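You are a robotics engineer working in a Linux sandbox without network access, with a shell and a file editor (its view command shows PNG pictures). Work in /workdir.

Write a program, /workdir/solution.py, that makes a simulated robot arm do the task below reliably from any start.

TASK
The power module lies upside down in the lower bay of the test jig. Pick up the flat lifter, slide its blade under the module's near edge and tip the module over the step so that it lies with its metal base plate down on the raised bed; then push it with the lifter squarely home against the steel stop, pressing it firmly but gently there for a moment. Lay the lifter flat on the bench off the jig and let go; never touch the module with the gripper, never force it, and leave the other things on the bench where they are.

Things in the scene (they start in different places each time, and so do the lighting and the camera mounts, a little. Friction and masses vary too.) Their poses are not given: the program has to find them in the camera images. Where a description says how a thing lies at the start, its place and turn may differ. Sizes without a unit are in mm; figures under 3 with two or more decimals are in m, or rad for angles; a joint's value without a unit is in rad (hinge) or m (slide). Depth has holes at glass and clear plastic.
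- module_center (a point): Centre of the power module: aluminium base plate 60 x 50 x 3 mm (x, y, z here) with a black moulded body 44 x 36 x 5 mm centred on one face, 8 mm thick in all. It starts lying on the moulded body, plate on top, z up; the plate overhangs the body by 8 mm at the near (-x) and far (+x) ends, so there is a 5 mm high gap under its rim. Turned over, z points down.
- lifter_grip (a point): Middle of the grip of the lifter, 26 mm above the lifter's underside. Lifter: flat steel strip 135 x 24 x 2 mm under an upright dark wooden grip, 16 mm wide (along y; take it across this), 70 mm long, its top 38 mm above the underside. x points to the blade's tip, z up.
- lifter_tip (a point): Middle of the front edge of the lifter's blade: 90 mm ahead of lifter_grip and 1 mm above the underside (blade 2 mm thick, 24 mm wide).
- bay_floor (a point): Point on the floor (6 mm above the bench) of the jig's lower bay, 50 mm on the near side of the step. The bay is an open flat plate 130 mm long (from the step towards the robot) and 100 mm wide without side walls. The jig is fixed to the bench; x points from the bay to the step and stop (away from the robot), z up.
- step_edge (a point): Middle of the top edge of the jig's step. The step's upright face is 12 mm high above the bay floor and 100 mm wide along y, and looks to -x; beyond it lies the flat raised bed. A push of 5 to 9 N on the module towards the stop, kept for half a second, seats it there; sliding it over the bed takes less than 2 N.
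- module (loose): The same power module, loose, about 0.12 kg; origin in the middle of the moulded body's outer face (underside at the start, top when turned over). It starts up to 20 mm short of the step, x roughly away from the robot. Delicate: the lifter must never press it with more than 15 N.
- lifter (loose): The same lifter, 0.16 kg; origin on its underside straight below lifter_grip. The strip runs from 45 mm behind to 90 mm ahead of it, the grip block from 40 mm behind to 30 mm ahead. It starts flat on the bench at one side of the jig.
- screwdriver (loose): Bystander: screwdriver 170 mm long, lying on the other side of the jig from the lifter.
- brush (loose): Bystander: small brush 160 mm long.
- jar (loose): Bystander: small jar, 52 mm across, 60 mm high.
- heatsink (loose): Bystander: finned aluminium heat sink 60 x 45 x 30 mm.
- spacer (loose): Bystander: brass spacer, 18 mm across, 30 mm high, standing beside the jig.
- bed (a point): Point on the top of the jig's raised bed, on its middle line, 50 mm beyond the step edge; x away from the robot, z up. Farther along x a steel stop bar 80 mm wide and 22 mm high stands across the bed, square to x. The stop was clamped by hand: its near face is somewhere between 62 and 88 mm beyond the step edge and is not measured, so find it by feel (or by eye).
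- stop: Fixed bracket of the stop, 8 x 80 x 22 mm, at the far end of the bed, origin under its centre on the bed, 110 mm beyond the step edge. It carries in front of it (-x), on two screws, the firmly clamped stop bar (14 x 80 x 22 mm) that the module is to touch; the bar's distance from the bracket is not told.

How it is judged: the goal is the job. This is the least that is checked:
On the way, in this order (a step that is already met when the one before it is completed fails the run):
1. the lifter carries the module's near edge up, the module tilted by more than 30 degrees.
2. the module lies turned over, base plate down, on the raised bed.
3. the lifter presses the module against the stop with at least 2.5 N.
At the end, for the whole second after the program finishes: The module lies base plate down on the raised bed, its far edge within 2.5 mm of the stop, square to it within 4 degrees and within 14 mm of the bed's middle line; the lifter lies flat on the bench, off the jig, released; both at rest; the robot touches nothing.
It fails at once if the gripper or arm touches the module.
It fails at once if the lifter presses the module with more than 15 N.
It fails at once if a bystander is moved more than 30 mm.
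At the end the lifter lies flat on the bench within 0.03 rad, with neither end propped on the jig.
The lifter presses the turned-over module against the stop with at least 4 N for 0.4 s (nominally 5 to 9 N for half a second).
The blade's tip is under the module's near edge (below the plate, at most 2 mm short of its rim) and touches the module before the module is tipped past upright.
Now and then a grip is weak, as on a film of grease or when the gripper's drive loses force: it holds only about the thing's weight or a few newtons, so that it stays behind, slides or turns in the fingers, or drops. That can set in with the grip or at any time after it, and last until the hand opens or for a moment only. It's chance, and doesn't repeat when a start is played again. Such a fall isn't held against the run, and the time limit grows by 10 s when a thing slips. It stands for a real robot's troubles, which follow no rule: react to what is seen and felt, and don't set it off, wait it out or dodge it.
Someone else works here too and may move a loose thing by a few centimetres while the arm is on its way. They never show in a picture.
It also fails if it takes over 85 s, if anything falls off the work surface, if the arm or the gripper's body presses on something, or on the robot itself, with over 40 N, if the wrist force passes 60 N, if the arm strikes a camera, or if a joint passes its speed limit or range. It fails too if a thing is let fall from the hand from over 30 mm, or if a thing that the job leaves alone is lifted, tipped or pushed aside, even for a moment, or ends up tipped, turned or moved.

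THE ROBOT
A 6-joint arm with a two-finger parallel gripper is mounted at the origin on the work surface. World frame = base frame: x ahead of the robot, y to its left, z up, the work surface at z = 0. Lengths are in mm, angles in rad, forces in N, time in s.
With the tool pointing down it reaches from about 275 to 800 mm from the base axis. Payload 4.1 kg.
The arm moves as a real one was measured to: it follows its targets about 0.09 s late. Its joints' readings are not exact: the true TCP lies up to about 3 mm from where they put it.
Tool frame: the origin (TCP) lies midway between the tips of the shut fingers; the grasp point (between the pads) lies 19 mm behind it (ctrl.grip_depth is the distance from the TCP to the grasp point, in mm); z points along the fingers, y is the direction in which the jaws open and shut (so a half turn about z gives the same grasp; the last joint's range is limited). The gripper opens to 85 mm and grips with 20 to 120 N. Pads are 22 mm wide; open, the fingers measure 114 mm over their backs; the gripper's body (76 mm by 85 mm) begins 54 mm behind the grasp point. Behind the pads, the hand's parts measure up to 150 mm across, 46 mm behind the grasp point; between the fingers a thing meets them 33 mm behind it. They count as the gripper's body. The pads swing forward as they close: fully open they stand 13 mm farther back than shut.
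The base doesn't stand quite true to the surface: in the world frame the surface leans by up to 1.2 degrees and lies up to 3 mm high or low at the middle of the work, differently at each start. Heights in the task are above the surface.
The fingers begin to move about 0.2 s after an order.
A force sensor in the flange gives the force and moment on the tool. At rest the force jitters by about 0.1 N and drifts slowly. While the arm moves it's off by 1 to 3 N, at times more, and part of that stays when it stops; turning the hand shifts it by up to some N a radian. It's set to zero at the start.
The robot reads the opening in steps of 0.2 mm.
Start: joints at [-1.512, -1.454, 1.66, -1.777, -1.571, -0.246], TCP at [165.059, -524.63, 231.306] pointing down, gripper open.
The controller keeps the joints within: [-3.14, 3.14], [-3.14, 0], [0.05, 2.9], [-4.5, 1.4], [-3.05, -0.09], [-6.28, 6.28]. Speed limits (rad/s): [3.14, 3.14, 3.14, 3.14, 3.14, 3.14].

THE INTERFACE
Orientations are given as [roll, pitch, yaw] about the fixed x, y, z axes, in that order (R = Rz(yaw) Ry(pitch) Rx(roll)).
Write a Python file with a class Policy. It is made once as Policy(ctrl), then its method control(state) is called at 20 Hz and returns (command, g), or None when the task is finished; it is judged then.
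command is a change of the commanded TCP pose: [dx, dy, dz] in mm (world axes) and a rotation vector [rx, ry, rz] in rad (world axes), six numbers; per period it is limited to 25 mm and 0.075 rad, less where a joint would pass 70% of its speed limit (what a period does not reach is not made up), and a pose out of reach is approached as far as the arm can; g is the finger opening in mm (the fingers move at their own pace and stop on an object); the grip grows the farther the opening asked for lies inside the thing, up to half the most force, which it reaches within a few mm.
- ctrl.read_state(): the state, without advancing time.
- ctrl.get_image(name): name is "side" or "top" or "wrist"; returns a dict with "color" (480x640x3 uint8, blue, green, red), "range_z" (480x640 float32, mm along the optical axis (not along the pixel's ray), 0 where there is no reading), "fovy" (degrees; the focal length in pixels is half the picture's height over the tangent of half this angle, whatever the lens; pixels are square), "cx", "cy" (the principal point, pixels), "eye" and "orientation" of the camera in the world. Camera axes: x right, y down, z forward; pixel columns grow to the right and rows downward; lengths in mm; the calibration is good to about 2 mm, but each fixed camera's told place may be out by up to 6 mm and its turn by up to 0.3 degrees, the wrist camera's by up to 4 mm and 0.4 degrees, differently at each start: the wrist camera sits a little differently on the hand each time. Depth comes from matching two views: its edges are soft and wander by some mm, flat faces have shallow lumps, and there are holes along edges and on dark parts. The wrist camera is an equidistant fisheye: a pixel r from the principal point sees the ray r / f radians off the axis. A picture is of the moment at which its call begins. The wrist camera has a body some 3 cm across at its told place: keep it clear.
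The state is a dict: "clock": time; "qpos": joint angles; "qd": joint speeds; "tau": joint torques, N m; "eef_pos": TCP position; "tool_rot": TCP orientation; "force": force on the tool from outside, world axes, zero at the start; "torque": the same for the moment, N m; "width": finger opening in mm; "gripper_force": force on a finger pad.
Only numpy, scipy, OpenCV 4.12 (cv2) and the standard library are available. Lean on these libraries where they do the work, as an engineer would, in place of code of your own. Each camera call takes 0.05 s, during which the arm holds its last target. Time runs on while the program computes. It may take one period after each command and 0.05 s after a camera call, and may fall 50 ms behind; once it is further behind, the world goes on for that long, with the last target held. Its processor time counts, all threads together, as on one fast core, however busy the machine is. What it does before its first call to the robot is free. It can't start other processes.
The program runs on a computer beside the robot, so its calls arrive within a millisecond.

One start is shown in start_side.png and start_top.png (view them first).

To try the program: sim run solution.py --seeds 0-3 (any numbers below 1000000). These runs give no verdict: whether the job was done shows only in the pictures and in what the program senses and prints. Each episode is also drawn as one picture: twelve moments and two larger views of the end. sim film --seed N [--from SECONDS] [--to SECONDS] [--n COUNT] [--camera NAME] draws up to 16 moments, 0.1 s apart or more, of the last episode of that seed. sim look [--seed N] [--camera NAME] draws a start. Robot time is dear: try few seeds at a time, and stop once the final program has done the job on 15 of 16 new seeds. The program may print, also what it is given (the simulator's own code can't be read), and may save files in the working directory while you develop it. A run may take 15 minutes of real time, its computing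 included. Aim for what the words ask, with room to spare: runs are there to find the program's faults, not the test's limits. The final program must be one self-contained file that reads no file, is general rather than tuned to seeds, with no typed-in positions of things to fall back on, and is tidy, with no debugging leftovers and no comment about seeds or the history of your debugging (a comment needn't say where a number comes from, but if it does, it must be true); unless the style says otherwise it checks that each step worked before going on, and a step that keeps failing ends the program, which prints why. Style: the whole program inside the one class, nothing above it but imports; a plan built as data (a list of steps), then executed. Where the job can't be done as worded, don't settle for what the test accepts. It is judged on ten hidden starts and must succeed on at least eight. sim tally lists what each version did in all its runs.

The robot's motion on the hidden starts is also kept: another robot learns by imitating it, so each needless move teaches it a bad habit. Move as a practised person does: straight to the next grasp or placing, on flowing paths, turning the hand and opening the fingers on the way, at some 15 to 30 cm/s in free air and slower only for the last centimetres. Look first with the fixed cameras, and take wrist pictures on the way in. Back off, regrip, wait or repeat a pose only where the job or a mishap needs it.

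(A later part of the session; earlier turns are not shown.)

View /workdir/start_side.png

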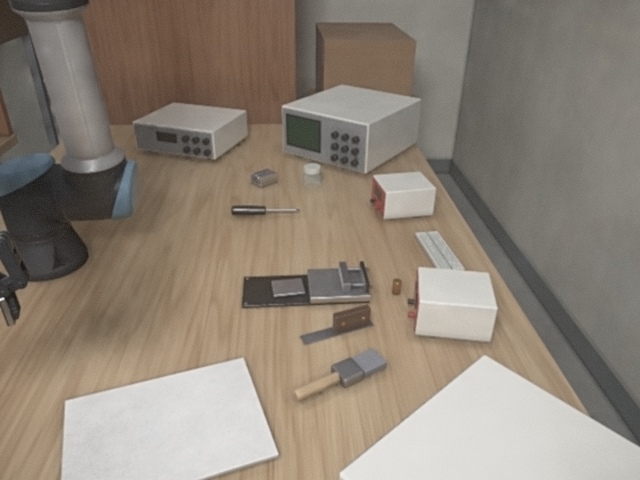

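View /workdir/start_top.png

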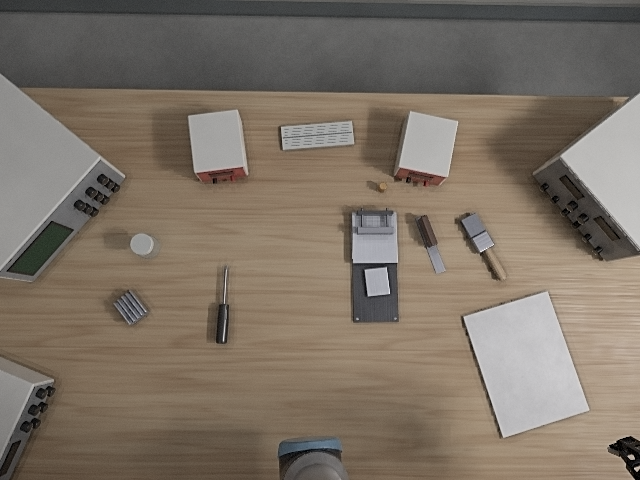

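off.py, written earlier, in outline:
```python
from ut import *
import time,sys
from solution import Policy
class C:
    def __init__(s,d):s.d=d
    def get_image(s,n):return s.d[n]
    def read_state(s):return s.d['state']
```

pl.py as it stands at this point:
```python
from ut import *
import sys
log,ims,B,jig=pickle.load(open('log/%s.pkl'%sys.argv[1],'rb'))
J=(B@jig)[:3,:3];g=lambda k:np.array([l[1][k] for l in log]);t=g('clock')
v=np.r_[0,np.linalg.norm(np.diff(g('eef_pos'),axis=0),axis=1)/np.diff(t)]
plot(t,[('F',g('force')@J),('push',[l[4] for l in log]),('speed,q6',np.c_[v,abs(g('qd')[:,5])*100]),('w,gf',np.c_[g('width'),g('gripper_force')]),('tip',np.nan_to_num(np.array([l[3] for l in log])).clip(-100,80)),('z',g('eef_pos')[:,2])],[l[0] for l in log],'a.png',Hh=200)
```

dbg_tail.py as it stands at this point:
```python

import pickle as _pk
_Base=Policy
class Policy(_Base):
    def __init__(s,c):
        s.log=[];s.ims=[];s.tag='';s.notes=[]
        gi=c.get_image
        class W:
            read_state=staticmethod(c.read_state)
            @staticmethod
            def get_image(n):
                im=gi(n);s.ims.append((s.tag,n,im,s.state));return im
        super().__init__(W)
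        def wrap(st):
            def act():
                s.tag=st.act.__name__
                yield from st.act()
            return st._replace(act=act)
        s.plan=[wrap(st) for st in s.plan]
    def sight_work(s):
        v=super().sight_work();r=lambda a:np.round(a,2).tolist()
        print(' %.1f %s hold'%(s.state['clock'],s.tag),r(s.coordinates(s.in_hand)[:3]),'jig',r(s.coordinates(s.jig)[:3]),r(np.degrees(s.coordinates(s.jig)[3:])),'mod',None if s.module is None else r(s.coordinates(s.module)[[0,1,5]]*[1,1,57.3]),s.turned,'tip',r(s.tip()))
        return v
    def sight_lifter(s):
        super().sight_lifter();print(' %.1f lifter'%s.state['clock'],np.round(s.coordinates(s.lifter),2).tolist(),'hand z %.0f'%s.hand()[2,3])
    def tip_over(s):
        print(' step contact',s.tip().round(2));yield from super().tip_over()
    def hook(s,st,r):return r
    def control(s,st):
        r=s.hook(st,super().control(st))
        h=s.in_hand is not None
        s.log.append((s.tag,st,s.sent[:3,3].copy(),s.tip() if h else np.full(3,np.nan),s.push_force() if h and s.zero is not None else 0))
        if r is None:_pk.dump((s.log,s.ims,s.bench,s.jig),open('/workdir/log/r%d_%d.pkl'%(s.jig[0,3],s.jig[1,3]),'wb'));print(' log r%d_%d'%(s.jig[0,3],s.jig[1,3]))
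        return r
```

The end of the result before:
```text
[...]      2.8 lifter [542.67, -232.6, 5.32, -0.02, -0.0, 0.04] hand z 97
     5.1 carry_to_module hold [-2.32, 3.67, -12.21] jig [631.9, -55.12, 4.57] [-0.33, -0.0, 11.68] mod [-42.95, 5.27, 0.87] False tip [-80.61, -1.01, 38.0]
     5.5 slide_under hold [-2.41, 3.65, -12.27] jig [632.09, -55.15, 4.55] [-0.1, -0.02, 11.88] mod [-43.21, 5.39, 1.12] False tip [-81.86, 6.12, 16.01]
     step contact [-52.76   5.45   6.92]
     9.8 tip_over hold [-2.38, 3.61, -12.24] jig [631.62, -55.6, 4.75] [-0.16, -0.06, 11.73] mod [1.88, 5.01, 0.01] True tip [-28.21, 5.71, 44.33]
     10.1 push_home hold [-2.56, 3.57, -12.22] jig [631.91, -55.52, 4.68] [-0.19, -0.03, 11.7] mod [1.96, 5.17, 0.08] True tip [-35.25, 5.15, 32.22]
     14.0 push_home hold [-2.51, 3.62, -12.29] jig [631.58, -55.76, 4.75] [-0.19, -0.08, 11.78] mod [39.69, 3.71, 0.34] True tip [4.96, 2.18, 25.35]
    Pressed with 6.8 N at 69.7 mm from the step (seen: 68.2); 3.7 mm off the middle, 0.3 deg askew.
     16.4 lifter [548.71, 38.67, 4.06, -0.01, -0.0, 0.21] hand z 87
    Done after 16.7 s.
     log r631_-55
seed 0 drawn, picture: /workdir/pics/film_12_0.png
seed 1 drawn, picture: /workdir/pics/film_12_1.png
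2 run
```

```bash
cd /workdir; cat > t6.py <<'E'
from off import *
d=pickle.load(open(f'data/c0.pkl','rb'))
log,ims,_=pickle.load(open('log/e541.pkl','rb'));d['top']=ims[0][1];c=C(d);p=Policy(c);list(p.survey());c.d=e=dict(d)
e['wrist']=ims[5][1];v=p.look('wrist');hand=v.pose@np.linalg.inv(p.camera_in_hand);pose=hand@p.frame(.68,0,-8.156)
sh=lambda:print(p.coordinates(np.linalg.inv(hand)@pose),p.support(v,pose,[p.BLADE]))
sh();pose=p.fit_level(v,pose,[p.BLADE],5);sh();pose=p.fit_outline(v,pose,[p.BLADE],7);sh()
print(p.measure_hold(v,p.frame(.68,0,-8.156)))
E
python3 t6.py; python3 pl.py r559_31
```

View /workdir/a.png

View /workdir/pics/film_12_0.png

```text
[ 0.68   0.    -8.156 -0.     0.     0.   ] 0.9455782312925171
[ 0.679  0.024 -8.299  0.012  0.001  0.   ] 0.9523809523809523
[-0.843  4.916 -8.238  0.012  0.001 -0.034] 1.0
[[ 1.     0.    -0.     0.13 ]
 [ 0.     1.     0.     2.589]
 [ 0.     0.     1.    -8.306]
 [ 0.     0.     0.     1.   ]]
```

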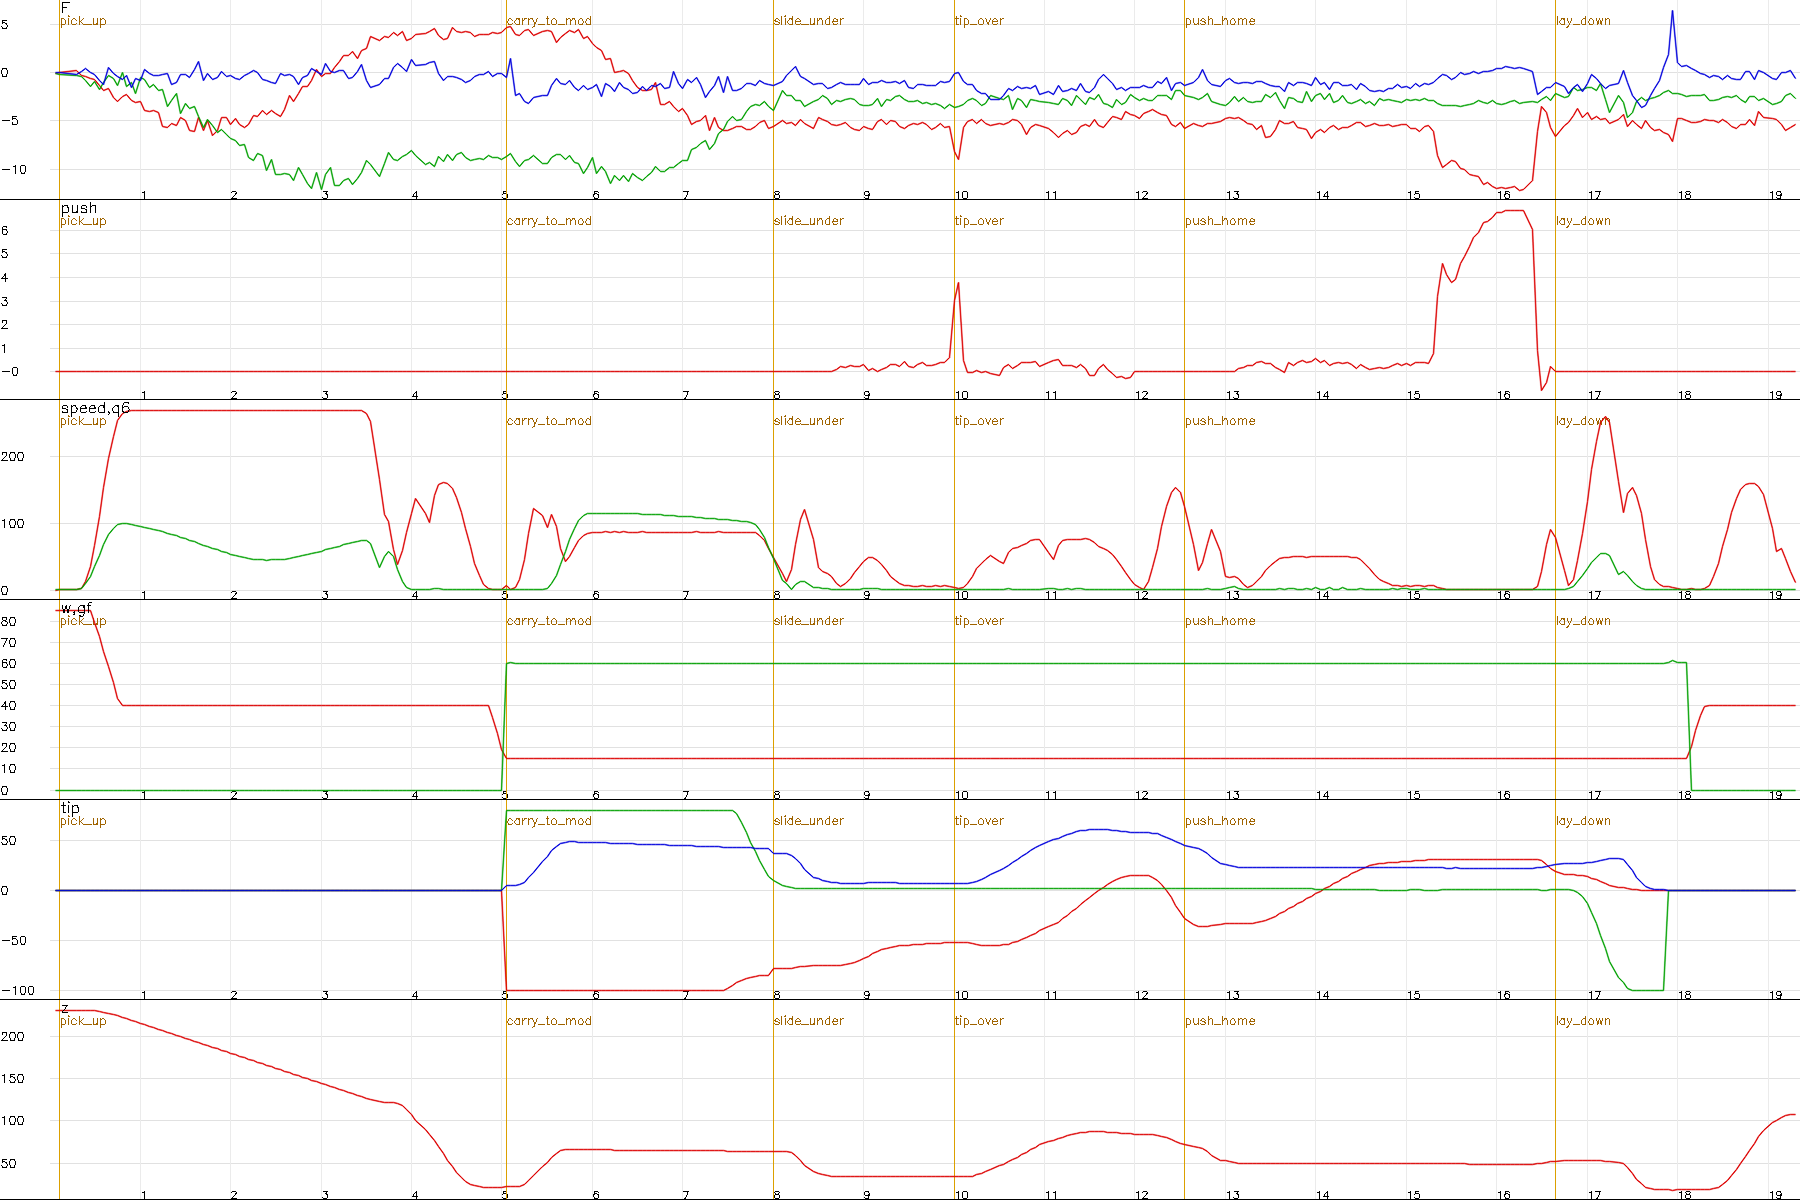

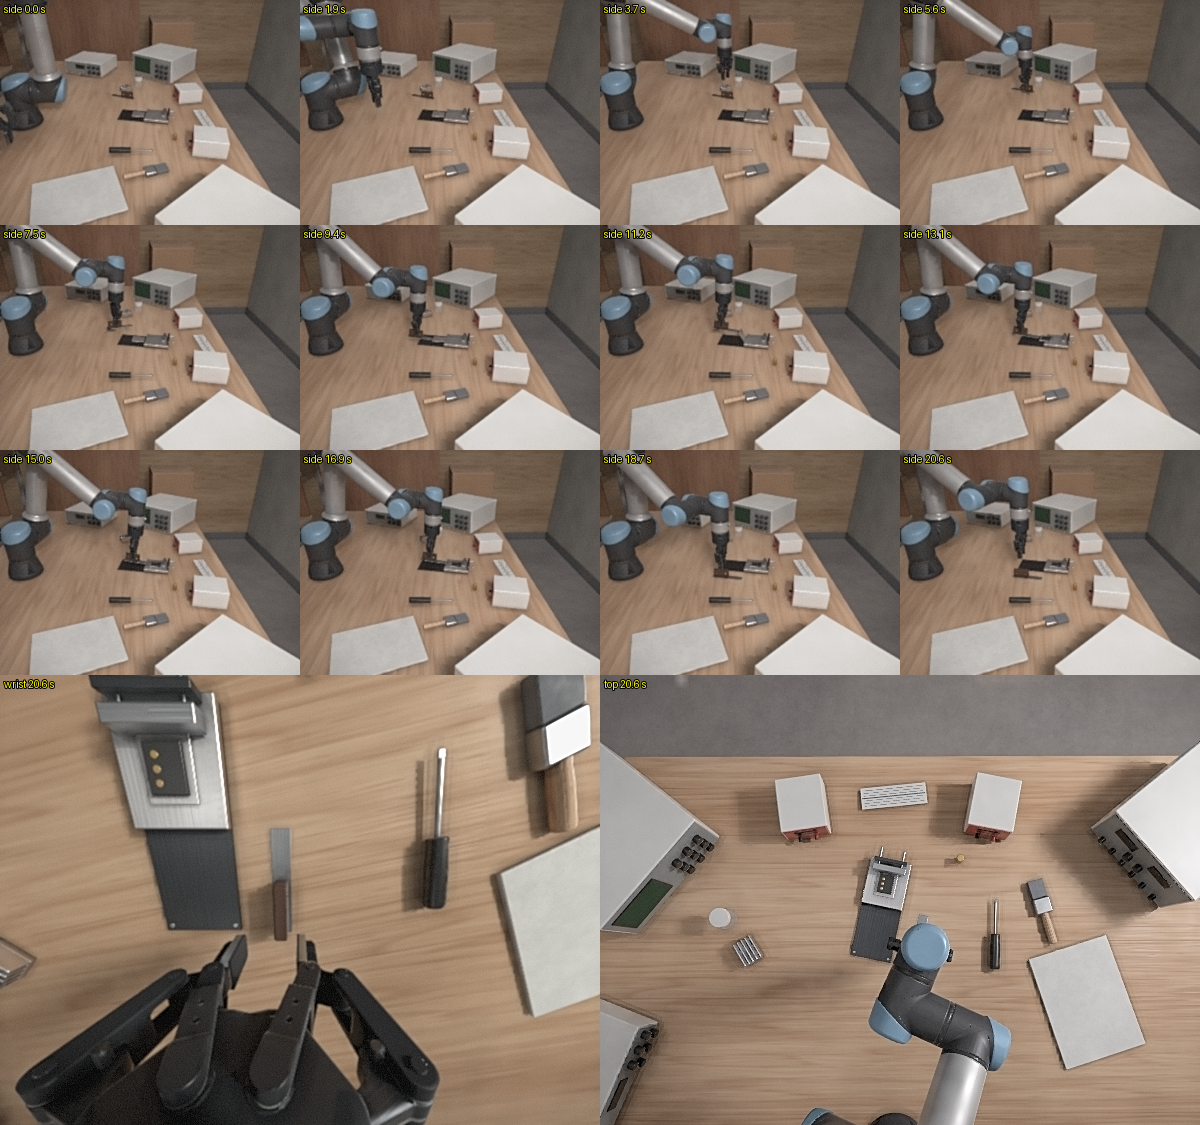

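```bash
cd /workdir; sim run dbg.py --seeds 2-7 | grep -v -e 'slide_under hold' -e 'drawn'
```

```text
seed 2: stopped at 34.45 s: the program stopped with an error, or used up its computing time (34.45 s, 0.1 s of it while the program computed)
  peaks (forces smoothed over 0.04 s; joint_speed as a share of its limit): {'wrist_N': 12.22, 'joint_speed': 0.38}; upsets: ['lifter was moved 19 mm at 2.8 s']
  printed:
    Traceback (most recent call last):
      File "/workdir/dbg.py", line 863, in control
        if r is None:_pk.dump((s.log,s.ims,s.bench,s.jig),open('/workdir/log/r%d_%d.pkl'%(s.jig[0,3],s.jig[1,3]),'wb'));print(' log r%d_%d'%(s.jig[0,3],s.jig[1,3]))
                     ~~~~~~~~^^^^^^^^^^^^^^^^^^^^^^^^^^^^^^^^^^^^^^^^^^^^^^^^^^^^^^^^^^^^^^^^^^^^^^^^^^^^^^^^^^^^^^^^^^
    OSError: [Errno 27] File too large
     3.2 lifter [456.97, 158.53, -2.54, 0.0, 0.0, 2.31] hand z 120
     3.7 lifter [457.58, 159.13, -2.83, -0.01, -0.0, 2.33] hand z 88
    At 5.1 s, could not carry it to the module: the lifter has slipped in the fingers.
    While recovering: the lifter has slipped in the fingers.
    At 7.6 s, could not carry it to the module: the lifter has slipped in the fingers.
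    While recovering: the lifter has slipped in the fingers.
    At 9.2 s, could not carry it to the module: the lifter has slipped in the fingers.
     11.5 lifter [385.87, 60.06, -2.53, 0.01, 0.0, -0.18] hand z 80
     11.9 lifter [385.45, 59.96, -2.52, 0.0, 0.0, -0.18] hand z 100
     12.4 lifter [385.31, 59.77, -2.58, -0.0, 0.0, -0.17] hand z 89
     14.4 carry_to_module hold [-2.37, -0.05, -12.1] jig [625.58, 28.87, -2.82] [-0.19, 0.06, -9.78] mod [-38.93, -4.97, -4.33] False tip [-87.34, -1.82, 46.08]
     step contact [-51.92  -4.84   6.91]
    At 17.0 s, could not tip the module over: the lifter has slipped in the fingers.
     20.1 lifter [389.9, 83.25, -2.61, 0.0, 0.0, -0.18] hand z 81
     20.5 lifter [389.89, 83.02, -2.57, -0.01, 0.0, -0.17] hand z 101
     21.0 lifter [389.99, 82.98, -2.67, -0.0, 0.0, -0.17] hand z 88
     22.9 carry_to_module hold [-2.49, 0.19, -12.04] jig [625.58, 28.29, -2.83] [-0.2, 0.07, -10.12] mod [-31.47, -4.22, 0.17] False tip [-98.85, 2.77, 43.68]
     step contact [-52.82  -4.45   6.9 ]
     27.2 tip_over hold [-2.46, 0.2, -12.06] jig [625.16, 28.25, -2.73] [-0.11, 0.11, -9.98] mod [3.26, -4.45, -0.17] True tip [-28.35, -4.32, 44.49]
     27.5 push_home hold [-2.41, 0.37, -12.09] jig [624.93, 28.28, -2.68] [-0.2, 0.06, -10.15] mod [3.71, -4.53, 0.01] True tip [-33.73, -4.26, 32.42]
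     31.9 push_home hold [-2.36, 0.5, -12.09] jig [625.15, 28.13, -2.62] [-0.12, 0.02, -9.99] mod [47.4, -2.08, -0.14] True tip [12.55, -0.53, 25.37]
    Pressed with 6.9 N at 77.4 mm from the step (seen: 74.6); -2.1 mm off the middle, -0.1 deg askew.
     34.1 lifter [519.69, -59.23, -2.84, -0.0, 0.0, -0.17] hand z 80
    Done after 34.5 s.
seed 3: ran (20.47 s, 0.12 s of it while the program computed)
  peaks (forces smoothed over 0.04 s; joint_speed as a share of its limit): {'wrist_N': 8.66, 'joint_speed': 0.48}; upsets: ['lifter was moved 25 mm at 2.9 s']
  printed:
     3.7 lifter [583.09, 263.6, 5.9, -0.01, 0.01, -2.7] hand z 119
     4.2 lifter [582.68, 264.54, 5.68, -0.0, 0.0, -2.69] hand z 97
     8.0 carry_to_module hold [-2.9, 0.97, -12.11] jig [622.59, 41.81, 4.85] [0.4, 0.03, 2.47] mod [-42.6, -0.14, 3.6] False tip [-81.09, -3.91, 37.19]
     step contact [-52.56  -0.13   6.86]
     12.7 tip_over hold [-2.92, 1.09, -12.1] jig [622.47, 41.52, 5.08] [0.44, -0.06, 2.33] mod [3.89, -0.33, -0.25] True tip [-28.44, 0.46, 44.42]
     13.0 push_home hold [-2.94, 0.87, -12.12] jig [622.57, 41.57, 5.04] [0.45, -0.03, 2.41] mod [3.69, -0.29, -0.68] True tip [-33.98, -0.13, 32.52]
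     16.5 push_home hold [-2.95, 0.88, -12.1] jig [622.71, 41.41, 5.0] [0.39, -0.03, 2.51] mod [33.74, -0.68, -0.32] True tip [-1.13, 0.25, 25.43]
    Pressed with 6.9 N at 63.7 mm from the step (seen: 64.6); -0.7 mm off the middle, -0.3 deg askew.
     18.8 lifter [463.06, 117.61, 5.16, 0.01, -0.0, 0.05] hand z 87
    Done after 19.2 s.
     log r622_41
seed 4: ran (19.06 s, 0.11 s of it while the program computed)
  peaks (forces smoothed over 0.04 s; joint_speed as a share of its limit): {'wrist_N': 6.98, 'joint_speed': 0.37}
  printed:
     2.4 lifter [569.93, -210.91, 2.98, 0.01, 0.0, -1.79] hand z 122
     2.9 lifter [570.43, -210.74, 2.67, 0.01, 0.0, -1.79] hand z 94
     5.9 carry_to_module hold [-2.13, 1.27, -12.16] jig [623.38, -62.27, 2.54] [0.26, -0.03, -9.99] mod [-43.45, 5.14, 6.32] False tip [-84.02, -11.82, 39.87]
     step contact [-52.52   4.7    6.9 ]
     10.7 tip_over hold [-2.15, 0.91, -12.17] jig [623.91, -62.55, 2.66] [0.14, -0.06, -9.91] mod [2.95, 4.87, 0.05] True tip [-28.71, 5.39, 44.64]
     11.0 push_home hold [-2.22, 0.87, -12.2] jig [623.42, -62.53, 2.68] [0.23, -0.12, -9.99] mod [3.42, 5.14, 0.32] True tip [-34.07, 5.13, 32.49]
     15.1 push_home hold [-1.97, 0.87, -12.14] jig [623.68, -63.07, 2.79] [0.2, -0.1, -9.99] mod [47.04, 2.61, 0.19] True tip [12.49, 1.73, 25.19]
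    Pressed with 6.9 N at 77.0 mm from the step (seen: 75.9); 2.6 mm off the middle, 0.2 deg askew.
     17.4 lifter [578.12, 51.74, 2.82, 0.0, -0.0, -0.17] hand z 85
    Done after 17.8 s.
     log r623_-63
seed 5: ran (18.83 s, 0.13 s of it while the program computed)
  peaks (forces smoothed over 0.04 s; joint_speed as a share of its limit): {'wrist_N': 7.15, 'joint_speed': 0.38}
  printed:
     2.5 lifter [640.67, -270.65, -0.21, 0.0, 0.0, -2.26] hand z 121
     3.0 lifter [640.06, -270.31, -0.23, -0.0, 0.0, -2.25] hand z 91
     6.5 carry_to_module hold [-3.17, -0.11, -11.65] jig [641.55, -39.6, -0.47] [0.04, -0.04, -5.13] mod [-43.44, -1.43, -7.73] False tip [-84.55, -5.8, 43.18]
     step contact [-52.61  -1.43   6.83]
     11.3 tip_over hold [-3.15, -0.03, -11.67] jig [641.25, -39.73, -0.23] [-0.01, -0.24, -5.13] mod [6.33, -1.25, -0.73] True tip [-28.47, -1.34, 44.65]
     11.6 push_home hold [-3.13, 0.13, -11.65] jig [641.05, -39.63, -0.28] [-0.02, -0.19, -5.17] mod [6.22, -1.35, -0.32] True tip [-32.55, -1.0, 33.12]
     14.9 push_home hold [-3.22, 0.02, -11.67] jig [641.51, -39.88, -0.21] [0.04, -0.2, -5.11] mod [32.91, -0.49, -0.53] True tip [-2.31, 0.21, 25.27]
    Pressed with 6.9 N at 62.9 mm from the step (seen: 61.1); -0.5 mm off the middle, -0.5 deg askew.
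     17.2 lifter [500.67, -131.77, -0.48, 0.0, -0.0, -0.09] hand z 82
    Done after 17.5 s.
     log r641_-39
seed 6: ran (17.87 s, 0.12 s of it while the program computed)
  peaks (forces smoothed over 0.04 s; joint_speed as a share of its limit): {'wrist_N': 7.06, 'joint_speed': 0.19}
  printed:
     2.1 lifter [450.82, -180.87, 1.43, 0.02, 0.0, -0.48] hand z 123
     2.6 lifter [451.16, -181.05, 1.34, 0.01, 0.0, -0.48] hand z 92
     5.0 carry_to_module hold [-2.64, 0.03, -11.84] jig [630.37, 7.34, 2.17] [0.42, 0.03, -2.4] mod [-39.93, 2.63, 2.97] False tip [-86.86, -14.41, 40.39]
     step contact [-52.71   3.26   6.92]
     9.7 tip_over hold [-2.58, 0.04, -11.89] jig [630.18, 6.52, 2.18] [0.43, 0.02, -2.69] mod [1.51, 2.94, 0.79] True tip [-28.29, 3.63, 44.49]
     10.0 push_home hold [-2.62, 0.09, -11.86] jig [630.15, 6.72, 2.08] [0.43, 0.05, -2.56] mod [1.61, 2.79, 0.02] True tip [-35.08, 2.89, 32.25]
     14.0 push_home hold [-2.55, -0.02, -11.9] jig [630.31, 6.08, 2.28] [0.48, -0.05, -2.77] mod [57.38, 2.61, 0.26] True tip [22.41, 0.74, 25.13]
    Pressed with 6.9 N at 87.4 mm from the step (seen: 88.1); 2.6 mm off the middle, 0.3 deg askew.
     16.2 lifter [563.81, -100.31, 1.82, 0.01, 0.0, -0.05] hand z 84
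    Done after 16.6 s.
     log r630_6
seed 7: ran (18.49 s, 0.09 s of it while the program computed)
  peaks (forces smoothed over 0.04 s; joint_speed as a share of its limit): {'wrist_N': 10.19, 'joint_speed': 0.3}
  printed:
     2.2 lifter [599.68, -325.06, 0.74, 0.0, 0.01, -1.66] hand z 126
     2.7 lifter [600.26, -325.17, 0.73, -0.0, 0.01, -1.67] hand z 92
     6.0 carry_to_module hold [-1.99, 2.4, -11.67] jig [530.44, -29.63, 0.57] [0.08, 0.25, -6.22] mod [-36.54, -7.77, 5.09] False tip [-81.11, -11.35, 41.87]
     step contact [-52.31  -7.72   6.84]
     10.7 tip_over hold [-2.09, 2.44, -11.72] jig [530.33, -30.32, 0.76] [-0.01, 0.31, -6.23] mod [3.59, -8.35, 0.11] True tip [-28.38, -7.35, 44.69]
     11.0 push_home hold [-2.06, 2.37, -11.66] jig [530.23, -30.31, 0.8] [0.05, 0.25, -6.2] mod [3.85, -8.1, 0.14] True tip [-33.95, -7.98, 32.47]
     14.7 push_home hold [-2.04, 2.37, -11.66] jig [530.53, -30.73, 0.91] [0.04, 0.25, -6.25] mod [39.24, -5.55, -0.04] True tip [4.38, -4.28, 25.3]
    Pressed with 6.8 N at 69.2 mm from the step (seen: 69.8); -5.6 mm off the middle, -0.0 deg askew.
     16.8 lifter [405.96, -126.04, 1.25, 0.01, 0.01, -0.11] hand z 83
    Done after 17.2 s.
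     log r530_-30
6 run
```

```bash
cd /workdir; rm -f log/r625*; ls -la log; sim film --seed 2 --from 4.4 --to 11 --n 16 --camera wrist
python3 - <<'E'
s=open('dbg_tail.py').read()
s=s.replace("im=gi(n);s.ims.append((s.tag,n,im,s.state));return im","im=gi(n);s.ims.append((s.tag,n,dict(im,color=cv2.imencode('.jpg',im['color'],[1,92])[1],range_z=(im['range_z']*20).clip(0,65535).astype(np.uint16)),s.state));return im")
s=s.replace("(s.log,s.ims,","(s.log,s.ims[:36],")
s=s.replace("    def hook(","""    def check_hold(s,v):
        try:super().check_hold(v)
        except s.Fault:
            h=s.measure_hold(v,s.in_hand);print(' SLIP %.1f img %d'%(s.state['clock'],len(s.ims)-1),s.coordinates(s.in_hand).round(2),None if h is None else s.coordinates(h).round(2),s.state['width'],s.state['gripper_force']);raise
    def hook(""")
open('dbg_tail.py','w').write(s)
E
```

```text
total 277364
drwxr-xr-x 2 agent agent     4096 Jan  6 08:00 .
drwxr-xr-x 5 agent agent     4096 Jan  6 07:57 ..
-rw-r--r-- 1 agent agent 28330918 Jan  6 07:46 e463.pkl
-rw-r--r-- 1 agent agent 28344844 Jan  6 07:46 e541.pkl
-rw-r--r-- 1 agent agent 32467086 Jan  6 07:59 r530_-30.pkl
-rw-r--r-- 1 agent agent 32493023 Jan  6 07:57 r559_31.pkl
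-rw-r--r-- 1 agent agent 32491077 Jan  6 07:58 r622_41.pkl
-rw-r--r-- 1 agent agent 32474126 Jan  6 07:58 r623_-63.pkl
-rw-r--r-- 1 agent agent 32459165 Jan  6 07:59 r630_6.pkl
-rw-r--r-- 1 agent agent 32460993 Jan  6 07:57 r631_-55.pkl
-rw-r--r-- 1 agent agent 32470665 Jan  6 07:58 r641_-39.pkl
picture: /workdir/pics/part_2_2.png
```

View /workdir/pics/part_2_2.png

```bash
cd /workdir; cat solution.py dbg_tail.py > dbg.py; sim run dbg.py --seeds 2 | grep -v -e 'slide_under hold' -e 'drawn'
```

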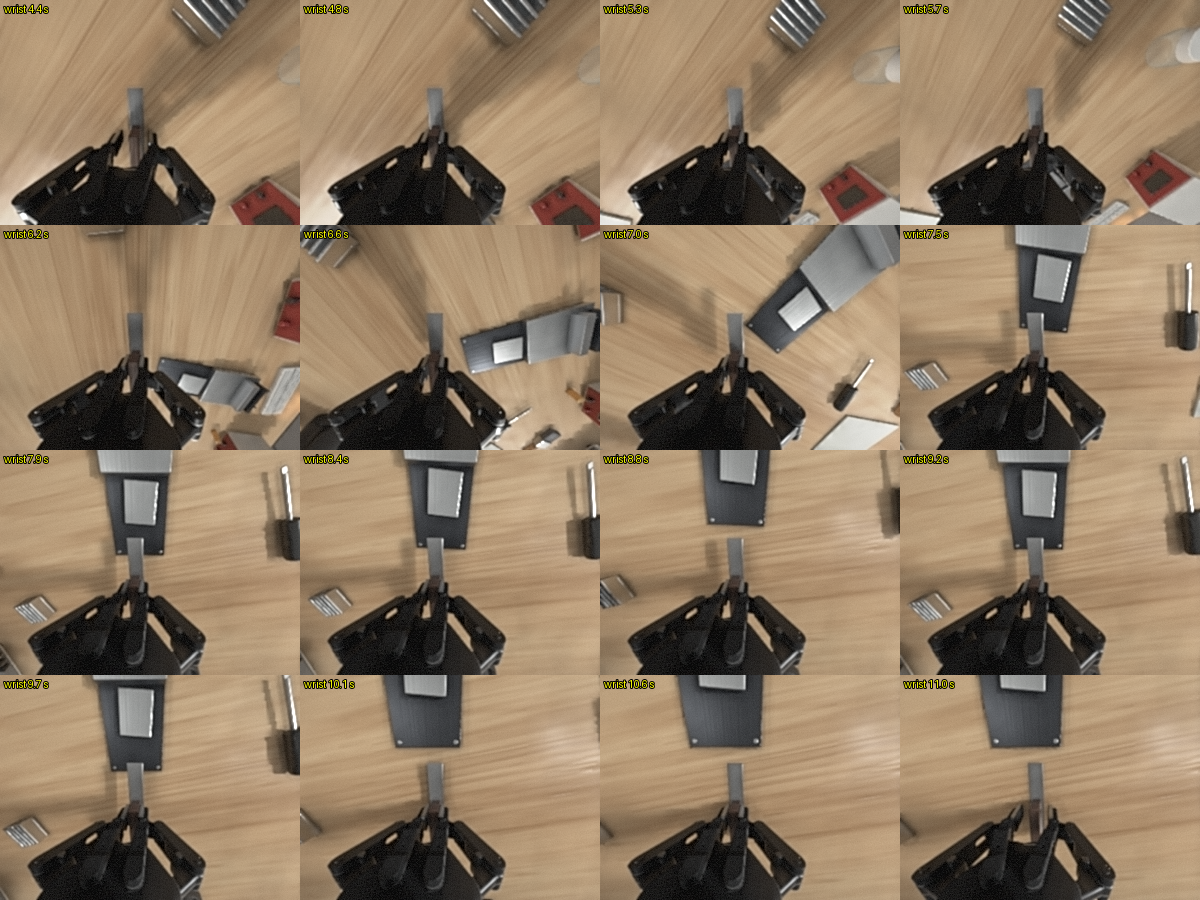

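```text
seed 2: ran (35.85 s, 0.1 s of it while the program computed)
  peaks (forces smoothed over 0.04 s; joint_speed as a share of its limit): {'wrist_N': 12.22, 'joint_speed': 0.38}; upsets: ['lifter was moved 19 mm at 2.8 s']
  printed:
     3.2 lifter [456.97, 158.53, -2.54, 0.0, 0.0, 2.31] hand z 120
     3.7 lifter [457.58, 159.13, -2.83, -0.01, -0.0, 2.33] hand z 88
     SLIP 5.1 img 4 [ -1.89   0.   -12.22   0.    -0.     0.  ] [ -9.33   0.32 -12.07   0.    -0.     0.  ] 14.96 58.436627984046936
    At 5.1 s, could not carry it to the module: the lifter has slipped in the fingers.
     SLIP 5.3 img 6 [ -9.21   0.16 -12.09   0.    -0.     0.  ] [-17.54   0.62 -11.98   0.    -0.     0.  ] 14.96 58.458786606788635
    While recovering: the lifter has slipped in the fingers.
     SLIP 7.6 img 7 [ -9.21   0.16 -12.09   0.    -0.     0.  ] [-17.56   0.3  -12.05   0.    -0.     0.  ] 14.96 58.43206822872162
    At 7.6 s, could not carry it to the module: the lifter has slipped in the fingers.
     SLIP 8.7 img 9 [-17.46  -0.16 -11.97   0.    -0.     0.  ] [-21.06   0.59 -11.98   0.    -0.     0.  ] 14.96 58.46153676509857
    While recovering: the lifter has slipped in the fingers.
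     SLIP 9.2 img 10 [-17.46  -0.16 -11.97   0.    -0.     0.  ] [-21.07   0.15 -11.94   0.    -0.     0.  ] 14.96 58.43726634979248
    At 9.2 s, could not carry it to the module: the lifter has slipped in the fingers.
     11.5 lifter [385.87, 60.06, -2.53, 0.01, 0.0, -0.18] hand z 80
     11.9 lifter [385.45, 59.96, -2.52, 0.0, 0.0, -0.18] hand z 100
     12.4 lifter [385.31, 59.77, -2.58, -0.0, 0.0, -0.17] hand z 89
     14.4 carry_to_module hold [-2.36, -0.05, -12.09] jig [625.58, 28.87, -2.82] [-0.19, 0.06, -9.78] mod [-38.93, -4.97, -4.33] False tip [-87.33, -1.82, 46.12]
     step contact [-51.93  -4.83   6.9 ]
     SLIP 17.0 img 19 [ -2.47   0.3  -12.09   0.    -0.     0.  ] [ -3.76   0.24 -13.87   0.     0.03   0.  ] 14.790000000000001 62.2588312625885
    At 17.0 s, could not tip the module over: the lifter has slipped in the fingers.
     20.1 lifter [389.99, 83.18, -2.62, 0.0, 0.0, -0.17] hand z 82
     20.5 lifter [390.11, 82.94, -2.58, -0.01, 0.0, -0.17] hand z 101
     21.0 lifter [390.19, 82.88, -2.67, -0.0, 0.0, -0.17] hand z 88
     22.9 carry_to_module hold [-2.76, 0.29, -12.0] jig [625.37, 28.49, -2.79] [-0.2, 0.06, -10.03] mod [-31.2, -4.73, -0.35] False tip [-98.71, 2.86, 43.67]
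     step contact [-52.6   -4.57   6.86]
     27.2 tip_over hold [-2.6, 0.3, -12.07] jig [625.14, 28.2, -2.63] [-0.08, 0.05, -10.05] mod [3.17, -4.39, 0.27] True tip [-28.13, -4.23, 44.45]
     27.6 push_home hold [-2.78, 0.32, -12.06] jig [624.87, 27.92, -2.69] [-0.1, 0.07, -10.3] mod [3.32, -3.99, 0.54] True tip [-34.03, -4.18, 32.51]
     31.9 push_home hold [-2.64, 0.4, -12.05] jig [625.11, 28.21, -2.71] [-0.15, 0.09, -10.02] mod [47.41, -3.81, 0.21] True tip [12.57, -0.47, 25.38]
    Pressed with 6.8 N at 77.4 mm from the step (seen: 74.6); -3.8 mm off the middle, 0.2 deg askew.
     34.2 lifter [589.68, 141.28, -2.99, 0.01, 0.0, -0.18] hand z 80
    Done after 34.5 s.
     log r625_28
1 run
```

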